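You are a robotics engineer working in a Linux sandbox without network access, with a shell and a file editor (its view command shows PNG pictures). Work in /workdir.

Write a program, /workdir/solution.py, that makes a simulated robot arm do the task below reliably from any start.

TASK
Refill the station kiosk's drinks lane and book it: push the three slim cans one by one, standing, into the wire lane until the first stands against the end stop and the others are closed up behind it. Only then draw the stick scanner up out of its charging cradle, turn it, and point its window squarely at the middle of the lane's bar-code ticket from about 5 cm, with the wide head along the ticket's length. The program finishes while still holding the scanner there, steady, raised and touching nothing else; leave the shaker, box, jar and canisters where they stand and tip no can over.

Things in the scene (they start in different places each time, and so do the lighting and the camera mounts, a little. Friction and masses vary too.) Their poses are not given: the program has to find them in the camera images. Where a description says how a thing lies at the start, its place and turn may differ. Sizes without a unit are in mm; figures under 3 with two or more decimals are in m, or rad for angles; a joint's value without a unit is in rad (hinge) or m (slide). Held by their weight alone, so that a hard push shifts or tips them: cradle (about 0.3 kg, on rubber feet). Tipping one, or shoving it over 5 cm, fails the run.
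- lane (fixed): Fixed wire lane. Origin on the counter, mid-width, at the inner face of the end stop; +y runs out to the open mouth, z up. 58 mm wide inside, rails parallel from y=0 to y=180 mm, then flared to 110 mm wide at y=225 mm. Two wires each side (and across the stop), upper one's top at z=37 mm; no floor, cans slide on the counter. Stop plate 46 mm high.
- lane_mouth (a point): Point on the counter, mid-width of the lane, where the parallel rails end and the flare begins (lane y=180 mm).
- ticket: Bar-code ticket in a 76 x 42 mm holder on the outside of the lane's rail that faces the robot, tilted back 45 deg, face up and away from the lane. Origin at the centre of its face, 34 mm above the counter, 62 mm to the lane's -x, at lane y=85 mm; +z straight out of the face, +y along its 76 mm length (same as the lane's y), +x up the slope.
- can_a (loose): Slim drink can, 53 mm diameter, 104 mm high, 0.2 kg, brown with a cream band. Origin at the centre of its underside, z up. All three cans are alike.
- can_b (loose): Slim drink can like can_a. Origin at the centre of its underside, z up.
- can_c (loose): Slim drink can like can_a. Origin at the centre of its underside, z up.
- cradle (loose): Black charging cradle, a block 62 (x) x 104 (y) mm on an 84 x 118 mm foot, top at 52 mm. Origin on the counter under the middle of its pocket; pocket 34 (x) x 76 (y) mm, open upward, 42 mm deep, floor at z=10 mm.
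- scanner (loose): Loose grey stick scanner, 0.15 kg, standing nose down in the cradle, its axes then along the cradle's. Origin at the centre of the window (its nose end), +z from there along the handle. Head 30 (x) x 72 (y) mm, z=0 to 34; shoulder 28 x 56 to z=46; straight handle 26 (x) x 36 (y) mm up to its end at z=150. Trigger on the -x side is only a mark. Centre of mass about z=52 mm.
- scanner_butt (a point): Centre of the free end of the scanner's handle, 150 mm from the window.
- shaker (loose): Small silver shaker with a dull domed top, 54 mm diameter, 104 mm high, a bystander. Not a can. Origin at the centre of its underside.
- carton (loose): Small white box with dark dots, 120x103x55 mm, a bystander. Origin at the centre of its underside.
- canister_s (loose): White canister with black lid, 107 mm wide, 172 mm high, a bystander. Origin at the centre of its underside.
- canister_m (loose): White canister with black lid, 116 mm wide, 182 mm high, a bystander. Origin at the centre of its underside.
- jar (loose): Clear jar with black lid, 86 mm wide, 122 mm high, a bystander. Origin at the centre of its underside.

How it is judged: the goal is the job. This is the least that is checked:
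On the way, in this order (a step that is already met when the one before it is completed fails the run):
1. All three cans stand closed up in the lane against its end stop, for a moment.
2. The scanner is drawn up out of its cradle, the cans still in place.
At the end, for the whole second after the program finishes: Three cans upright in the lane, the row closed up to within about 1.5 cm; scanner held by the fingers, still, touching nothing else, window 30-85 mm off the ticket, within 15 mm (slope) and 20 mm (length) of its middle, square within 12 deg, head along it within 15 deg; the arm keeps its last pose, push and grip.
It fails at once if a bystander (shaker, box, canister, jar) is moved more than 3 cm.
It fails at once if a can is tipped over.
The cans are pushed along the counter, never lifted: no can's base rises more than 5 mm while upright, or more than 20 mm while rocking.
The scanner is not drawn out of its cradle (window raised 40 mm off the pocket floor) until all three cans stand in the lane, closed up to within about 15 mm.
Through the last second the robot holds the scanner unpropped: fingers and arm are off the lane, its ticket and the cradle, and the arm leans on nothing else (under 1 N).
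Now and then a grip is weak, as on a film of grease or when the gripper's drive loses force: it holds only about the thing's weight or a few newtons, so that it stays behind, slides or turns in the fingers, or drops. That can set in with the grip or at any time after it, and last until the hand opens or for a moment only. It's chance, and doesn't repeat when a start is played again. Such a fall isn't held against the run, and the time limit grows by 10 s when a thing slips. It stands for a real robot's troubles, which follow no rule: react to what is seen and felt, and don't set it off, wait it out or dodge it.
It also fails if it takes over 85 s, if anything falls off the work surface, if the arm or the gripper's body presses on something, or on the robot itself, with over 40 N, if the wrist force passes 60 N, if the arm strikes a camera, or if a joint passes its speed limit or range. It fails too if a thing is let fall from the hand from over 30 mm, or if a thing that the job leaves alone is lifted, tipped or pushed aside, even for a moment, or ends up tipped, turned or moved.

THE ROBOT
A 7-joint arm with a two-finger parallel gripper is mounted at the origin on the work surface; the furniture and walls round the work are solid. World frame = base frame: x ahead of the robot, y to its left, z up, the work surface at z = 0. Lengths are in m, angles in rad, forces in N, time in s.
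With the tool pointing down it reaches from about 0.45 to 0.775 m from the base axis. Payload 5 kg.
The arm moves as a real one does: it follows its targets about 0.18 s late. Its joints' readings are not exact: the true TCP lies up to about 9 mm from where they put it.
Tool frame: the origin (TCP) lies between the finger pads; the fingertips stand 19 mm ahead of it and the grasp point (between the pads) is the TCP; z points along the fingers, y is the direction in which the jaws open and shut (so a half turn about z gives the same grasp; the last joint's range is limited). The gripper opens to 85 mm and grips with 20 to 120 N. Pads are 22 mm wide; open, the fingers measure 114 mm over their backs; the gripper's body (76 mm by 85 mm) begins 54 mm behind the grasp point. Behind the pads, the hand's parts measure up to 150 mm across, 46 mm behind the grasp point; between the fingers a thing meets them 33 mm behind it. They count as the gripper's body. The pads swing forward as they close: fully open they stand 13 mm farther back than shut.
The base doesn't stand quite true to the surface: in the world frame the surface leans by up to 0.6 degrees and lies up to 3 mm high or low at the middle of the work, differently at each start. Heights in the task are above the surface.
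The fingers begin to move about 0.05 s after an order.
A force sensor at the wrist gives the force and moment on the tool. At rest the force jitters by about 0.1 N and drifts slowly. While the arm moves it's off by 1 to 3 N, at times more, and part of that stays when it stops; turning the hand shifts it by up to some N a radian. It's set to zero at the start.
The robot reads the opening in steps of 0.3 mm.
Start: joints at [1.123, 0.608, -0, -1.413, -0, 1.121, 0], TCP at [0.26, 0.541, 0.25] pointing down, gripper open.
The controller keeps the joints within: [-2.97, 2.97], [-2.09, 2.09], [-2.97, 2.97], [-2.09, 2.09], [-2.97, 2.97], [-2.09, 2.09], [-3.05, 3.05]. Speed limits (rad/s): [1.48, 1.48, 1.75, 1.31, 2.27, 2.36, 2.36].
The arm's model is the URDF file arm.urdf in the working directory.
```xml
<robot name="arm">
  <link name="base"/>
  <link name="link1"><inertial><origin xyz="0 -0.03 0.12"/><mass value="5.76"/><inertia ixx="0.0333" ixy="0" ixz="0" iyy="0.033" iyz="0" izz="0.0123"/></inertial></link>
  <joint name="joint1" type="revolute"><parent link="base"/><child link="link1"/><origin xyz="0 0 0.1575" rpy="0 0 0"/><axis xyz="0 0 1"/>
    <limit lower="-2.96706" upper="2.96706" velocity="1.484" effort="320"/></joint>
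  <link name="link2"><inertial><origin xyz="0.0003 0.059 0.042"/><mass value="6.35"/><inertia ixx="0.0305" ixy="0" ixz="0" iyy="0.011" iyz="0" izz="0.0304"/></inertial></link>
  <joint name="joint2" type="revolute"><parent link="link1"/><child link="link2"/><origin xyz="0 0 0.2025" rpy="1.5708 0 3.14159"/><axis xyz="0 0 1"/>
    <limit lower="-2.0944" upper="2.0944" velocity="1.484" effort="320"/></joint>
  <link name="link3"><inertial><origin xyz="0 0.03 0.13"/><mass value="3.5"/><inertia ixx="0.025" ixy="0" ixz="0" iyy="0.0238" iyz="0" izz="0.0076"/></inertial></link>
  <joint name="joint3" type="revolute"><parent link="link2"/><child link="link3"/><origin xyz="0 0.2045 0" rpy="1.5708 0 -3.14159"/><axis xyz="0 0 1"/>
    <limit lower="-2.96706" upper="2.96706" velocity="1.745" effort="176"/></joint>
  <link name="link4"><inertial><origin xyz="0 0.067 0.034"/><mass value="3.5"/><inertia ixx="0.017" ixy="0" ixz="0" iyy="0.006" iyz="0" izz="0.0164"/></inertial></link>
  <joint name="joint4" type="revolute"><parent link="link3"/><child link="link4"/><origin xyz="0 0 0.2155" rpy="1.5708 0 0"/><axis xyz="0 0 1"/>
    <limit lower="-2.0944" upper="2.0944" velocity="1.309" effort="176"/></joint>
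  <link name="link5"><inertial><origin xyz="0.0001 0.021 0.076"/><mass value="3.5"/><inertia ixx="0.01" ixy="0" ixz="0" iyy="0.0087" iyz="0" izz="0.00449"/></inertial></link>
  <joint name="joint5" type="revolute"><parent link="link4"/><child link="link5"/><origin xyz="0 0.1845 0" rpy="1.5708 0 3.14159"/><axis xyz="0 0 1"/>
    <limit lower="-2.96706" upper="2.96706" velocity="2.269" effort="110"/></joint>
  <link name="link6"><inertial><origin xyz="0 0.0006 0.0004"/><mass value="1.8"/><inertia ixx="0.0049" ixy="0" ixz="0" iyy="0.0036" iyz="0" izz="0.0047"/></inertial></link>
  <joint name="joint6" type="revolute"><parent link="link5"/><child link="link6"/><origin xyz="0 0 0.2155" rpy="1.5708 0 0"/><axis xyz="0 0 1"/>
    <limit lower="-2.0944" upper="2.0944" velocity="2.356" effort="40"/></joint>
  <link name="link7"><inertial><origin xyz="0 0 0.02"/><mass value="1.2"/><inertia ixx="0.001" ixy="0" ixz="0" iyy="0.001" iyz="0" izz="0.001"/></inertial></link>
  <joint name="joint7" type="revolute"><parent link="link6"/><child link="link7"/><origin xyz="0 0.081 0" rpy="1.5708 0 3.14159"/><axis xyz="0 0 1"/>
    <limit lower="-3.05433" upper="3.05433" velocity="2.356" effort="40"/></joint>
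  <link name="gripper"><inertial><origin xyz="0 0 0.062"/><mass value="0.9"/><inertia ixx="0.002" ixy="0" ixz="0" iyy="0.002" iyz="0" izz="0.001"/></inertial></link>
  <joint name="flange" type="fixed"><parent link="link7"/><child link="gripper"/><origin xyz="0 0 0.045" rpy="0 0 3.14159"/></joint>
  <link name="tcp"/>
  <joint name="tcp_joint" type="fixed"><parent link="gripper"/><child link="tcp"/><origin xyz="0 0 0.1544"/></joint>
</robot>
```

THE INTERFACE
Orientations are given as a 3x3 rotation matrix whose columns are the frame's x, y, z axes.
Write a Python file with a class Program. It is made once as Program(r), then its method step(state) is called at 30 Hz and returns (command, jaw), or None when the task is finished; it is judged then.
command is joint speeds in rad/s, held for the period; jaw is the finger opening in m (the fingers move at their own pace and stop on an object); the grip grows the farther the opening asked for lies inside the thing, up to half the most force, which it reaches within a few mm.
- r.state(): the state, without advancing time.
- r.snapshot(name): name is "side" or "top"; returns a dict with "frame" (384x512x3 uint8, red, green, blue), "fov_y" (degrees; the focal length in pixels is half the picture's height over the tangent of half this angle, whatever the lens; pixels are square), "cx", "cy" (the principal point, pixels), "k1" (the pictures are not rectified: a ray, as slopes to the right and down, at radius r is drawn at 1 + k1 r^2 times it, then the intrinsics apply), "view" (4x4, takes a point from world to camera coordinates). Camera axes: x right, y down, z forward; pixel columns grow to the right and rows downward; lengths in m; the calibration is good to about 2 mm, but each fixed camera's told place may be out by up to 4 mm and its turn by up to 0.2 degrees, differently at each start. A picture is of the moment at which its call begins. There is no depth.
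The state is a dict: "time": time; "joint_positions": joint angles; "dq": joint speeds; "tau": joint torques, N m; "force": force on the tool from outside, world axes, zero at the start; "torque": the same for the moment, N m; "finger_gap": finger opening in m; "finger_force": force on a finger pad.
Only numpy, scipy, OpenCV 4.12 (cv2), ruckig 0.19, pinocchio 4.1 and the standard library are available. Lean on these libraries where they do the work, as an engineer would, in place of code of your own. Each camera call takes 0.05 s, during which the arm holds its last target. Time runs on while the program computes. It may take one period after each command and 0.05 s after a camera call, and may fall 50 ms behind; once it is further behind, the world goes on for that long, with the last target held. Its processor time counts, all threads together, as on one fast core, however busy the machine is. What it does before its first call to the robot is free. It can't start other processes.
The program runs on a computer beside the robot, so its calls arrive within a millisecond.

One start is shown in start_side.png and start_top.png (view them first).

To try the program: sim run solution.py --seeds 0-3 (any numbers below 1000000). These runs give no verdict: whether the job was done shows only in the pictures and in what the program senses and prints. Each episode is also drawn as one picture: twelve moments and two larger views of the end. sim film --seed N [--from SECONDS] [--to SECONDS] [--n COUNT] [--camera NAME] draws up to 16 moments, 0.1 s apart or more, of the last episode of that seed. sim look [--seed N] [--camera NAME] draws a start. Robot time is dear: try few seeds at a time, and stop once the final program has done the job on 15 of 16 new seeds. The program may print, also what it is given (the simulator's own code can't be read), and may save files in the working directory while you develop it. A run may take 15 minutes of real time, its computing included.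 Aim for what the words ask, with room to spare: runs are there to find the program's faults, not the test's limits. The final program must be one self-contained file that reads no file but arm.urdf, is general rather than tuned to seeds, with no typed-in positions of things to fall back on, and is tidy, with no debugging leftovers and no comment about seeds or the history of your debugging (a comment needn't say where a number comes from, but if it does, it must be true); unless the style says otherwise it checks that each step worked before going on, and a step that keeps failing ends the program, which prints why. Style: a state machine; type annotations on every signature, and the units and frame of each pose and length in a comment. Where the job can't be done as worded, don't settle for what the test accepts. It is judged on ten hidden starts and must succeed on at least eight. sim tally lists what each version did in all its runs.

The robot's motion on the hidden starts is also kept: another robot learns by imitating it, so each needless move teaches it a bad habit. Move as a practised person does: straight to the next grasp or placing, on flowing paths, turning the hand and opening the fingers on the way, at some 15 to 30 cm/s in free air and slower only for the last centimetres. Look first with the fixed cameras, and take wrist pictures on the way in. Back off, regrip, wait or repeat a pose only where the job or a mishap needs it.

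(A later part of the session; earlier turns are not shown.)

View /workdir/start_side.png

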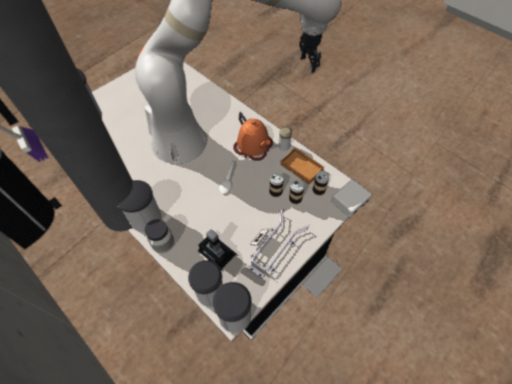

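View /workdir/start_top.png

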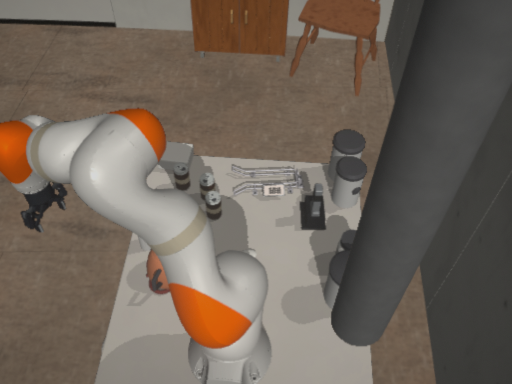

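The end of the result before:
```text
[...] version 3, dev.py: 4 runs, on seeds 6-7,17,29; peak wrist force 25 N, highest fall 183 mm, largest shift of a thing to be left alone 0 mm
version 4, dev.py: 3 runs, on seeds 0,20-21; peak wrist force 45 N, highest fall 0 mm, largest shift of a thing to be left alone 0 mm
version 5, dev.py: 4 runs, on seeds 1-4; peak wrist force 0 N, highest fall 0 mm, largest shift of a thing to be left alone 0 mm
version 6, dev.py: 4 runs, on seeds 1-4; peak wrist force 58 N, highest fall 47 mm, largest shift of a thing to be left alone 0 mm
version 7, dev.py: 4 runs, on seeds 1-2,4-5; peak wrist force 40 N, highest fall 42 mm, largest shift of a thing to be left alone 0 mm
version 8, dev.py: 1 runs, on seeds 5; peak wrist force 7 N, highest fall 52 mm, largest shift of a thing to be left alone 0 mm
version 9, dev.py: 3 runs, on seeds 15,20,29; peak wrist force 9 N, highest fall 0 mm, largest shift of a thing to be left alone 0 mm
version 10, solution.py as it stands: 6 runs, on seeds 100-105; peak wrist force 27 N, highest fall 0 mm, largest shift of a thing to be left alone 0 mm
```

View /workdir/pics/part_1_102.png

View /workdir/pics/part_2_105.png

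```bash
cd /workdir && cat src/3_plan.py src/1_base.py
```

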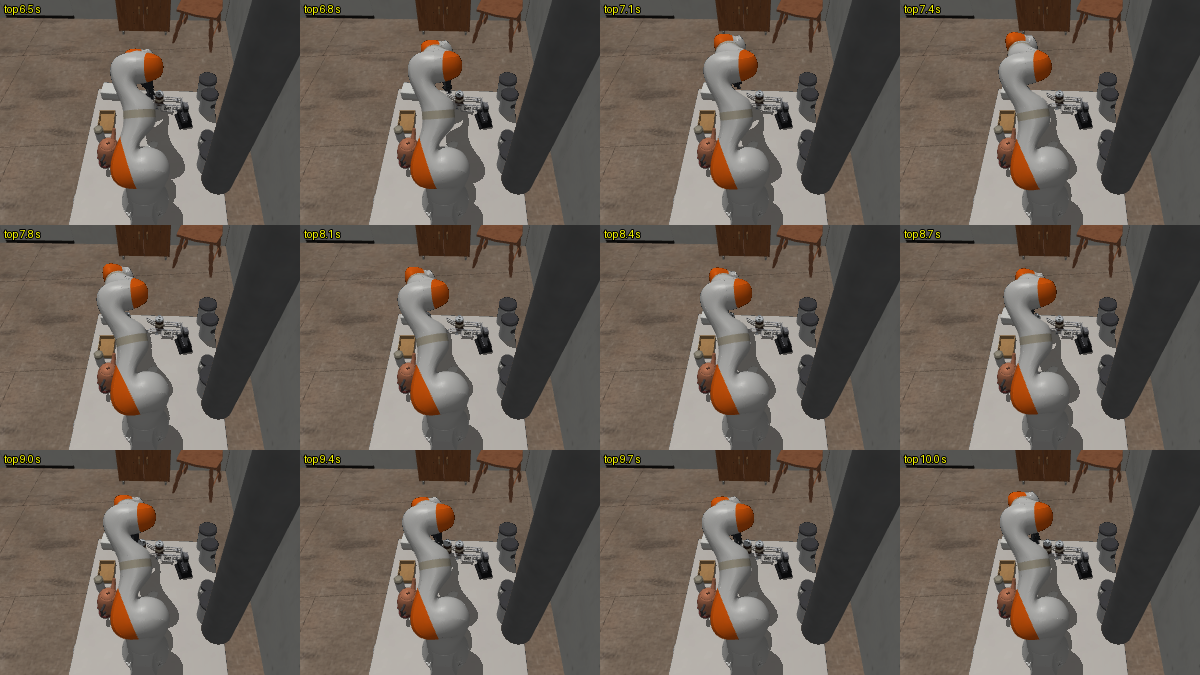

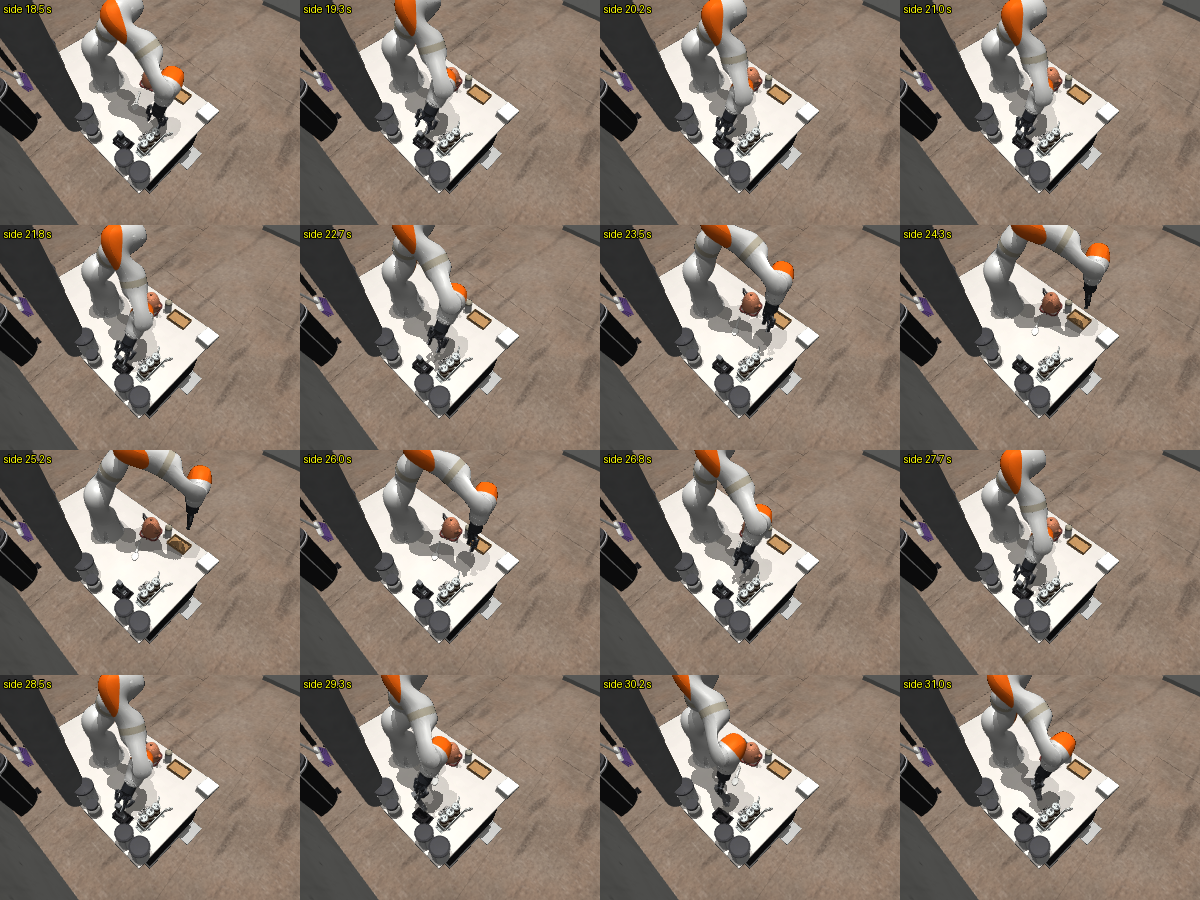

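```text
# ---------------------------------------------------------------- paths

FREE_SPEED, CARRY_SPEED, NEAR_SPEED, PUSH_SPEED = 0.28, 0.20, 0.16, 0.13  # m/s
LANE_SPEED, TOUCH_SPEED, FEEL_SPEED = 0.08, 0.05, 0.010  # m/s
TURN_SPEED = 1.1  # rad/s, of the hand and of the elbow's swing
JOINT_SHARE = 0.7  # of the joints' speed limits
BLEND_STEPS = 13  # periods over which corners and changes of speed are rounded


class Waypoint(NamedTuple):
    pose: Array  # of the tool, m, counter frame
    jaw: float  # m
    speed: float  # m/s on the way here
    swing: float = 0.0  # rad, joint 3


def blend(route: Sequence[Waypoint]) -> list[Waypoint]:
    """One waypoint per period, flowing along a route from rest to rest."""
    poses, jaws, speeds, swings = map(np.array, zip(*route))
    turns = Rotation.from_matrix(poses[:, :3, :3])
    legs = np.max([np.linalg.norm(np.diff(poses[:, :3, 3], axis=0), axis=1) / speeds[1:],
                   (turns[:-1].inv() * turns[1:]).magnitude() / TURN_SPEED,
                   np.abs(np.diff(swings)) / TURN_SPEED], axis=0)  # s
    arrivals = np.r_[0, np.cumsum(legs + 1e-4)]  # s
    lead = BLEND_STEPS // 2 * PERIOD  # s
    times = np.clip(np.arange(PERIOD - lead, arrivals[-1] + lead + PERIOD, PERIOD), 0, arrivals[-1])
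    quaternions = Slerp(arrivals, turns)(times).as_quat()
    quaternions[1:] *= np.cumprod(np.sign((quaternions[1:] * quaternions[:-1]).sum(axis=1)))[:, None]
    values = [np.interp(times, arrivals, column) for column in (*poses[:, :3, 3].T, jaws, speeds, swings)]
    window = np.hanning(BLEND_STEPS + 2)[1:-1]
    smooth = convolve1d(np.c_[quaternions, np.transpose(values)], window / window.sum(), axis=0,
                        mode="nearest")
    poses = shift(smooth[:, 4:7]) @ turn(Rotation.from_quat(smooth[:, :4]).as_rotvec())
    return [Waypoint(pose, *rest) for pose, rest in zip(poses, smooth[:, 7:])]


def as_read(pose: Array, error: Array) -> Array:
    """A tool pose, or a stack (m, counter frame), as the joint readings give it (m, base frame).

    error: of the readings (m; outward from the robot, to its left and up, as it turns with the arm).
    """
    azimuth = np.arctan2(pose[..., 1, 3], pose[..., 0, 3])
    return shift(planar(0, 0, azimuth)[..., :3, :3] @ error) @ pose


def posture(arm: Arm, pose: Array, swing: float) -> Array:
    """Elbow-up joint angles (rad) for a tool pose (m, base frame) and joint 3 (rad)."""
    wrist = place(pose, -WRIST_LENGTH * Z)
    q = np.array([np.arctan2(wrist[1], wrist[0]), 0.6, 0, -1.5, 0, 1.0, 0])
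    twist = arm.pose(q)[:3, :3].T @ pose[:3, :3]
    q[6] = np.arctan2(twist[1, 0] - twist[0, 1], twist[0, 0] + twist[1, 1])
    q = arm.solve(pose, swing, q)
    q[6] = (q[6] + np.pi) % (2 * np.pi) - np.pi
    return q


def transit(arm: Arm, start: Waypoint, goal: Waypoint) -> list[Waypoint]:
    """A low arch through free air. The joints turn evenly, which keeps them within their ranges."""
    first, last = (posture(arm, end.pose, end.swing) for end in (start, goal))
    shares = np.linspace(0, 1, 13)[1:]
    least_time = np.max(np.abs(last - first) / arm.model.velocityLimit) / JOINT_SHARE / len(shares)  # s
    low, high = sorted((start.pose[2, 3], goal.pose[2, 3]))  # m, counter z
    route = [start]
    for share in shares:
        q = first + share * (last - first)
        pose = arm.pose(q)
        from_high = share if start.pose[2, 3] > goal.pose[2, 3] else 1 - share
        pose[2, 3] = high - (high - low) * from_high ** 2 + 0.012 * np.sin(np.pi * share)
        length = np.linalg.norm(pose[:3, 3] - route[-1].pose[:3, 3])  # m
        route.append(Waypoint(pose, goal.jaw, min(goal.speed, (length + 1e-6) / (least_time + 1e-6)), q[2]))
    return route[1:]


# ---------------------------------------------------------------- pushing

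ROW_END_Y = (2 * CAN_COUNT - 1) * CAN_RADIUS  # m, lane y of the last can of the closed-up row
GATE_Y = 0.195  # m, lane y from which a can runs straight down the middle
STOOP_LENGTH = 0.07  # m of a can's way, before the gate, over which the fork stoops
FORK_GAP = 0.038  # m
RUN_UP = 0.012  # m behind its can that the fork comes down
EASY_RADIUS = 0.04  # m, of a push's turn; in much tighter ones a can may roll out of the fork
SEATING = 0.020  # m of straight push in which a can settles into the fork
CLEAR_HEIGHT = CAN_HEIGHT + 0.044  # m, counter z of the TCP when passing over cans


def fork(centre: Array, heading: ArrayLike, stoop: ArrayLike) -> tuple[Array, Array]:
    """Tool pose (m, counter frame) and gap (m) with which both fingertips touch a can from behind.

    centre: of the can (m, counter frame); heading: of the push (rad). All may be stacks.
    stoop 0 is upright, with the knuckles above the cans, which fits between close neighbours.
    stoop 1 leans back, with a narrower fork just above the rails, to move a row without tipping it.
    """
    lean = np.interp(stoop, [0, 0.45], [0, 0.28])  # rad
    height = np.interp(stoop, [0.65, 1], [0.070, 0.052])  # m, counter z of the touch
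    gap = np.interp(stoop, [0.45, 0.85], [FORK_GAP, 0.028])  # m
    behind = np.sqrt(CAN_RADIUS ** 2 - (gap / 2) ** 2)  # m from the can's axis
    touch = shift(np.multiply.outer(height, Z) - np.multiply.outer(behind, X))
    to_tcp = shift(PAD_HALF_WIDTH * X - np.multiply.outer(fingertip(gap), Z))
    pitch = turn(np.multiply.outer(np.pi - lean, Y))
    return planar(centre[..., 0], centre[..., 1], heading) @ touch @ pitch @ to_tcp, gap


class Push(NamedTuple):
    centres: Array  # (n, 3), m, counter frame: the can's way to the gate, preceded by the run-up
    poses: Array  # (n, 4, 4), of the tool, m, counter frame
    gaps: Array  # (n,), m


def push_curves(can: Array, lane: Array) -> tuple[Array, Array, Array]:
    """Bezier curves from a can to the gate of the lane (both m, counter frame), one per row.

    Returns the can's centres (m, counter frame), the headings (rad) and the way left to go (m).
    """
    gate = place(lane, GATE_Y * Y)
    span = np.linalg.norm(gate - can)  # m
    angle, lead_out, lead_in = mesh(np.radians(np.arange(-170, 171, 10)), [0.2, 0.4, 0.7],
                                    [0.2, 0.4, 0.65, 1.0])
    setting_out = (lane @ planar(0, 0, angle - np.pi / 2))[:, :3, 0]
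    seated = can + min(SEATING, 0.15 * span) * setting_out
    controls = np.stack(np.broadcast_arrays(seated, seated + span * lead_out[:, None] * setting_out,
                                            gate + span * lead_in[:, None] * lane[:3, 1], gate), axis=1)
    t = np.linspace(0, 1, 25)
    centres = np.c_[(1 - t) ** 3, 3 * t * (1 - t) ** 2, 3 * t ** 2 * (1 - t), t ** 3] @ controls
    centres = np.hstack([can - np.array([[RUN_UP], [0]]) * setting_out[:, None], centres])
    t = np.r_[0, 0, t]
    tangents = np.c_[(1 - t) ** 2, 2 * t * (1 - t), t ** 2] @ np.diff(controls, axis=1)
    gone = np.cumsum(np.linalg.norm(np.diff(centres, axis=1, prepend=centres[:, :1]), axis=-1), axis=1)
    return centres, np.unwrap(np.arctan2(tangents[..., 1], tangents[..., 0])), gone[:, -1:] - gone


def crowding(room: Array, wanted: ArrayLike) -> Array:
    """Cost (m of detour) of each row's worst shortfall from the wanted room (m)."""
    shortfall = np.maximum(wanted - room, 0).reshape(len(room), -1).max(axis=1)
    return 0.1 * (shortfall / 0.01) ** 2


def rail_distance(points: Array) -> Array:
    """Level distance (m) from points (m, lane frame) to the nearer rail."""
    y = np.linspace(0, FLARE_Y, 26)
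    x = np.interp(y, [MOUTH_Y, FLARE_Y], [WIRE_X, FLARE_X])
    return np.hypot(np.abs(points[..., :1]) - x, points[..., 1:2] - y).min(axis=-1)


def within_twist(poses: Array) -> Array:
    """Whether the last joint can follow each run of downward tool poses (m, counter frame)."""
    twists = np.angle((poses[..., 0, 0] + 1j * poses[..., 1, 0]) / (poses[..., 0, 3] + 1j * poses[..., 1, 3]))
    return (np.abs(np.unwrap(twists)) < 2.9).all(axis=-1)


def plan_pushes(cans: Sequence[Array], lane: Array, carton: Array, error: Array) -> list[Push]:
    """The shortest roomy way of bringing the cans in, in order; empty if there is none.

    cans: centres; lane, carton: poses (all m, counter frame). error: see `as_read`.
    """
    knuckles = np.vstack([place(box, CUBE) for box in finger_blocks(FORK_GAP)])  # m, tool frame
    options, own_cost, cost_of = [], [], {}
    for index, can in enumerate(cans):
        centres, headings, to_go = push_curves(can, lane)
        poses, gaps = fork(centres.reshape(-1, 3), headings.ravel(), 1 - to_go.ravel() / STOOP_LENGTH)
        poses, gaps = poses.reshape(*to_go.shape, 4, 4), gaps.reshape(to_go.shape)
        wrists = (as_read(poses, error) @ shift(-WRIST_LENGTH * Z))[..., :3, 3]  # m, base frame
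        in_lane = local(lane, centres)  # m, lane frame
        rail_room = rail_distance(in_lane) - np.minimum(rail_distance(in_lane * Y), CAN_RADIUS + 0.02)  # m
        usable = (np.linalg.norm(wrists - SHOULDER, axis=-1) > LEAST_REACH).all(axis=1)
        usable &= (rail_room > -0.012).all(axis=1) & (within_twist(poses) | within_twist(poses @ HALF_TURN))
        if not usable.any():
            return []
        bends = np.abs(np.diff(headings)) / (1e-6 - np.diff(to_go))  # rad/m
        cost = (to_go[:, 0] + 0.02 * np.abs(np.diff(headings)).sum(axis=1)
                + 0.05 * (bends.max(axis=1) * EASY_RADIUS) ** 2
                + crowding(rail_room, -0.003)
                + crowding(block_distance(carton @ CARTON, centres), CAN_RADIUS + 0.025))
        centres, poses, gaps = centres[usable], poses[usable], gaps[usable]
        options.append((centres, poses, gaps))
        own_cost.append(cost[usable])
        x, y, z = np.moveaxis(poses[..., :3, :3] @ knuckles.T + poses[..., :3, 3:], -2, 0)
        for other in set(range(len(cans))) - {index}:
            beside = np.hypot(x - cans[other][0], y - cans[other][1]) - CAN_RADIUS
            between = np.linalg.norm(centres - cans[other], axis=-1) - 2 * CAN_RADIUS
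            hand_room = np.maximum(beside, 2.5 * (z - CAN_HEIGHT))  # m; less will do above a can
            cost_of[index, other] = 3 * crowding(hand_room, 0.017) + crowding(between, 0.020)

    def costs(order: Sequence[int]) -> list[Array]:
        return [own_cost[can] + sum(cost_of[can, other] for other in order[rank + 1:])
                for rank, can in enumerate(order)]

    order = min(itertools.permutations(range(len(cans))), key=lambda o: sum(c.min() for c in costs(o)))
    return [Push(*(table[cost.argmin()] for table in options[can]))
            for can, cost in zip(order, costs(order))]


def straight_push(can: Array, lane: Array) -> Push:
    """The run-up to a can (centre) that is already in the lane (pose; both m, counter frame)."""
    centres = place(lane, np.outer(local(lane, can)[1] + np.array([RUN_UP, RUN_UP / 2]), Y))
    return Push(centres, *fork(centres, np.arctan2(-lane[1, 1], -lane[0, 1]), np.ones(2)))


def overhead(pose: Array) -> Array:
    """A tool pose (m, counter frame) moved straight up to pass over the cans."""
    return shift(max(CLEAR_HEIGHT - pose[2, 3], 0) * Z) @ pose


# ---------------------------------------------------------------- scanning

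AIMED = TICKET @ shift(0.050 * Z)  # pose of the aimed scanner in the lane frame, m
SET_ASIDE = planar(-0.115, 0.20, np.pi / 3)  # pose in the lane frame, m, where it is stood for a new grip
GRIP_Z = 0.116  # m, scanner z at which the pads cross the handle
LONGEST_HANG = 0.168  # m from the TCP to the window when the handle has slid to its very end
OPEN_JAW = 0.070  # m
DRAW_HEIGHT = 0.085  # m straight up, which clears the pocket even if the handle slides
LEAST_AZIMUTH = -0.55  # rad, joint 1: the elbow stays over the counter, off the pillar on the right


class Grasp(NamedTuple):
    scanner: Array  # pose, m, counter frame, with +x on the side to which the hand leans
    hold: Array  # pose of the tool in the scanner frame, m
    swing: float  # rad, joint 3
    opening: float  # m between the fingers on the way in


def easiest_posture(arm: Arm, pose: Array, start: Array) -> tuple[float, Array]:
    """Effort (rad; infinite if out of reach) and joint angles (rad) for a tool pose (m, base frame)."""
    if np.linalg.norm(place(pose, -WRIST_LENGTH * Z) - SHOULDER) < LEAST_REACH:
        return np.inf, start
    options = [(np.inf, start)]
    for swing in (0.0, -0.3, -0.6, -0.9, -1.2, 0.3):
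        q = posture(arm, pose, swing)
        if arm.margin(q) > 0.04 and q[0] > LEAST_AZIMUTH and np.allclose(arm.pose(q), pose, atol=1e-3):
            strain = 0.3 * abs(swing) + 8 * max(0.12 - arm.margin(q), 0)
            options.append((float(np.linalg.norm(q - start)) + strain, q))
    return min(options, key=lambda option: option[0])


def plan_grasp(arm: Arm, q: Array, scanner: Array, lane: Array, cradle: Array,
               error: Array) -> Grasp | None:
    """The grip across the handle with which the arm most easily takes and then aims the scanner.

    q: present joints (rad). scanner, lane, cradle: poses (m, counter frame). error: see `as_read`.
    """
    # opening: m; slants: rad off the handle; floors: m, least counter z of the fingertips
    if scanner[2, 2] > 0.9:  # it stands
        opening, slants, floors = OPEN_JAW, np.radians([35, 40, 45, 50, 55]), [0.0]
    else:
        opening, slants, floors = 0.052, np.radians([45, 60, 75, 90, 100]), [0.005, 0.013]
    hand = np.vstack([place(box, CUBE) for box in (*finger_blocks(opening), HAND_BODY)])  # m, tool frame
    tips = np.vstack([place(box, CUBE) for box in finger_blocks(HANDLE_WIDTH)])  # m, tool frame
    obstacles = np.vstack([lane @ FULL_LANE, cradle @ CRADLE])  # boxes, m, counter frame
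    options: list[tuple[float, Grasp | None]] = [(1e3, None)]
    for side, slant, floor, flip in itertools.product((0, np.pi), slants, floors, (0, np.pi)):
        turned = scanner @ planar(0, 0, side)  # pose, m, counter frame
        hold = shift(GRIP_Z * Z) @ turn((np.pi + slant) * Y) @ planar(0, 0, flip)  # m, scanner frame
        steepness = -(turned @ hold)[2, 2]
        if steepness < 0.55:  # any flatter, the hand would not pass over the jar and canisters
            continue
        too_low = floor - place(turned @ hold, tips)[:, 2].min()  # m, counter z
        hold = hold @ shift(-max(0.004, too_low / steepness) * Z)
        room = min(block_distance(box, place(turned @ hold, hand)).min() for box in obstacles)  # m
        to_take, taking = easiest_posture(arm, as_read(turned @ hold, error), q)
        if room > 0 and np.isfinite(to_take):
            to_aim, _ = easiest_posture(arm, as_read(lane @ AIMED @ hold, error), taking)
            effort = to_take + to_aim + 200 * max(0.015 - room, 0) + 30 * max(0.64 - steepness, 0)
            options.append((effort, Grasp(turned, hold, taking[2], opening)))
    return min(options, key=lambda option: option[0])[1]


"""Refill the kiosk's drinks lane, then aim the stick scanner at the lane's ticket.

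The cans are pushed, never gripped: the half-open fingers form a fork behind each can.
The scanner is gripped at a slant, since the arm cannot fold enough to aim it along the tool axis.

Units: m, rad, s and N throughout. A pose is a 4x4 matrix. Frames:
  base     where the joint readings put the hand
  counter  the world as the cameras see it, with z = 0 on the counter
  tool     origin at the TCP, z along the fingers, y across the jaws
  lane, ticket, can, cradle, scanner, carton: each thing's own frame, as in the task
"""
from __future__ import annotations

import copy
import itertools
from collections import Counter
from enum import Enum, auto
from typing import Any, Callable, Generator, NamedTuple, Sequence

import cv2
import numpy as np
import pinocchio as pin
from numpy.typing import ArrayLike
from scipy.ndimage import convolve1d
from scipy.spatial.transform import Rotation, Slerp

Array = np.ndarray
X, Y, Z = np.eye(3)
PERIOD = 1 / 30  # s


# ---------------------------------------------------------------- geometry

def unit(v: Array) -> Array:
    return v / np.maximum(np.linalg.norm(v, axis=-1, keepdims=True), 1e-9)


def planar(x: ArrayLike, y: ArrayLike, yaw: ArrayLike = 0.0) -> Array:
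    """Pose, or stack of poses, at x, y (m) turned by yaw (rad) about z."""
    x, y, yaw = np.broadcast_arrays(x, y, yaw)
    pose = np.tile(np.eye(4), x.shape + (1, 1))
    pose[..., 0, 0] = pose[..., 1, 1] = np.cos(yaw)
    pose[..., 1, 0], pose[..., 0, 1] = np.sin(yaw), -np.sin(yaw)
    pose[..., 0, 3], pose[..., 1, 3] = x, y
    return pose


def shift(vector: ArrayLike) -> Array:
    """Pose, or stack of poses, translated by vector (m)."""
    pose = np.tile(np.eye(4), np.shape(vector)[:-1] + (1, 1))
    pose[..., :3, 3] = vector
    return pose


def turn(rotvec: Array) -> Array:
    """Pose, or stack of poses, turned by a rotation vector (rad)."""
    pose = np.tile(np.eye(4), rotvec.shape[:-1] + (1, 1))
    pose[..., :3, :3] = Rotation.from_rotvec(rotvec).as_matrix()
    return pose


HALF_TURN = planar(0, 0, np.pi)


def place(pose: Array, points: ArrayLike) -> Array:
    """Points (m) taken from the pose's own frame to its parent frame."""
    return points @ pose[:3, :3].T + pose[:3, 3]


def local(pose: Array, points: Array) -> Array:
    """Points (m) taken from the pose's parent frame to its own frame."""
    return (points - pose[:3, 3]) @ pose[:3, :3]


def angle_between(a: Array, b: Array) -> float:
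    """Turn (rad) between two poses given in one frame."""
    return float(np.arccos(np.clip((np.sum(a[:3, :3] * b[:3, :3]) - 1) / 2, -1, 1)))


def mesh(*axes: ArrayLike) -> list[Array]:
    return [values.ravel() for values in np.meshgrid(*axes)]


CUBE = np.transpose(mesh([-1, 1], [-1, 1], [-1, 1]))


def block(size_x: float, size_y: float, z_from: float, z_to: float, y: float = 0.0) -> Array:
    """A box (m, in its owner's frame), as the 4x4 matrix that maps the cube [-1, 1]^3 on to it."""
    half_sizes = [size_x / 2, size_y / 2, (z_to - z_from) / 2, 1]
    return shift([0, y, (z_from + z_to) / 2]) @ np.diag(half_sizes)


def block_distance(box: Array, points: Array) -> Array:
    """Distance (m) from a box to points given in the same frame; zero inside it."""
    half_sizes = np.linalg.norm(box[:3, :3], axis=0)
    beyond = np.abs((points - box[:3, 3]) @ (box[:3, :3] / half_sizes)) - half_sizes
    return np.linalg.norm(np.maximum(beyond, 0), axis=-1)


# ---------------------------------------------------------------- the things and the robot

CAN_COUNT = 3
CAN_RADIUS, CAN_HEIGHT = 0.0265, 0.104  # m
MOUTH_Y, FLARE_Y = 0.180, 0.225  # m, lane y where the flare begins and ends
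WIRE_X, FLARE_X = 0.032, 0.058  # m, lane |x| of the wires' middle there
TICKET = shift([-0.062, 0.085, 0.034]) @ turn(-np.pi / 4 * Y)  # pose in the lane frame, m
DOCKED = shift(0.010 * Z)  # pose of the docked scanner in the cradle frame, m
POCKET_DEPTH = 0.042  # m
# Boxes, m, each in its thing's own frame.
SCANNER = np.array([block(0.030, 0.072, 0, 0.034), block(0.028, 0.056, 0.034, 0.046),
                    block(0.026, 0.036, 0.046, 0.150)])
CRADLE = np.array([block(0.084, 0.118, 0, 0.008), block(0.062, 0.104, 0.008, 0.052)])
CARTON = block(0.120, 0.103, 0, 0.055)
FULL_LANE = np.array([block(0.07, 0.17, 0, CAN_HEIGHT, 0.08), block(0.16, 0.25, 0, 0.05, 0.10)])
HANDLE_WIDTH = 0.036  # m, scanner y

WRIST_LENGTH = 0.2804  # m from the wrist's centre to the TCP
SHOULDER = 0.36 * Z  # m, base frame
LEAST_REACH = 0.420  # m from shoulder to wrist with the elbow near its limit
JAW_MAX = 0.085  # m
PAD_HALF_WIDTH = 0.011  # m, tool x
FINGER_LINK, FINGER_SPREAD = 0.0568, 0.037  # m: a finger's link, and its tool y extent when open


def fingertip(gap: ArrayLike) -> Array:
    """Tool z (m) of the fingertips, which swing back as the gap (m) opens."""
    spread = FINGER_SPREAD - (JAW_MAX - gap) / 2
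    return 0.019 - FINGER_LINK + np.sqrt(FINGER_LINK ** 2 - spread ** 2)


def finger_blocks(gap: float) -> Array:
    """Boxes (m, tool frame) of the pad and the links of each finger, at a gap (m)."""
    def link(start: Array, end: Array, width: float) -> Array:
        run = end - start
        return (shift(start) @ turn(np.arctan2(-run[1], run[2]) * X)
                @ block(width, 0.012, -0.005, np.linalg.norm(run) + 0.005))

    tip = np.array([0, gap / 2, fingertip(gap)])
    inner_pin, outer_pin = tip + [0, 0.007, -0.045], tip + [0, 0.025, -0.052]
    finger = np.array([shift(tip) @ block(0.022, 0.008, -0.038, 0, 0.004),
                       link(inner_pin, tip + [0, 0.008, -0.024], 0.016),
                       link(inner_pin, outer_pin, 0.027),
                       link(inner_pin, np.array([0, 0.013, -0.082]), 0.037),
                       link(outer_pin, tip + [0, 0.021, -0.093], 0.022)])
    return np.vstack([finger, HALF_TURN @ finger])


HAND_BODY = block(0.076, 0.085, -0.154, -0.054)  # m, tool frame


class Arm:
    """Kinematics. Joint 3, which swings the elbow, is set freely and the other six are solved."""
    SOLVED = [0, 1, 3, 4, 5, 6]

    def __init__(self) -> None:
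        self.model = pin.buildModelFromUrdf("arm.urdf")
        self.data = self.model.createData()
        self.tcp = self.model.getFrameId("tcp")

    def pose(self, q: Array) -> Array:
        """Tool pose (m, base frame) at joint angles q (rad)."""
        pin.framesForwardKinematics(self.model, self.data, q)
        return self.data.oMf[self.tcp].homogeneous

    def solve(self, pose: Array, swing: float, near: Array, steps: int = 25) -> Array:
        """Joint angles (rad) close to `near` for a tool pose (m, base frame) and joint 3 (rad)."""
        q = near.copy()
        q[2] = swing
        for _ in range(steps):
            now = self.pose(q)
            error = np.r_[pose[:3, 3] - now[:3, 3], pin.log3(pose[:3, :3] @ now[:3, :3].T)]
            if error @ error < 1e-11:
                break
            jacobian = pin.computeFrameJacobian(self.model, self.data, q, self.tcp,
                                                pin.LOCAL_WORLD_ALIGNED)[:, self.SOLVED]
            change = jacobian.T @ np.linalg.solve(jacobian @ jacobian.T + 1e-5 * np.eye(6), error)
            q[self.SOLVED] += change / max(1.0, np.abs(change).max() / 0.4)
        return q

    def margin(self, q: Array) -> float:
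        """How far (rad) q is from the nearest joint limit, a straight elbow or a straight wrist."""
        return float(min((self.model.upperPositionLimit - np.abs(q)).min(), -q[3] - 0.2, q[5] - 0.2))
```

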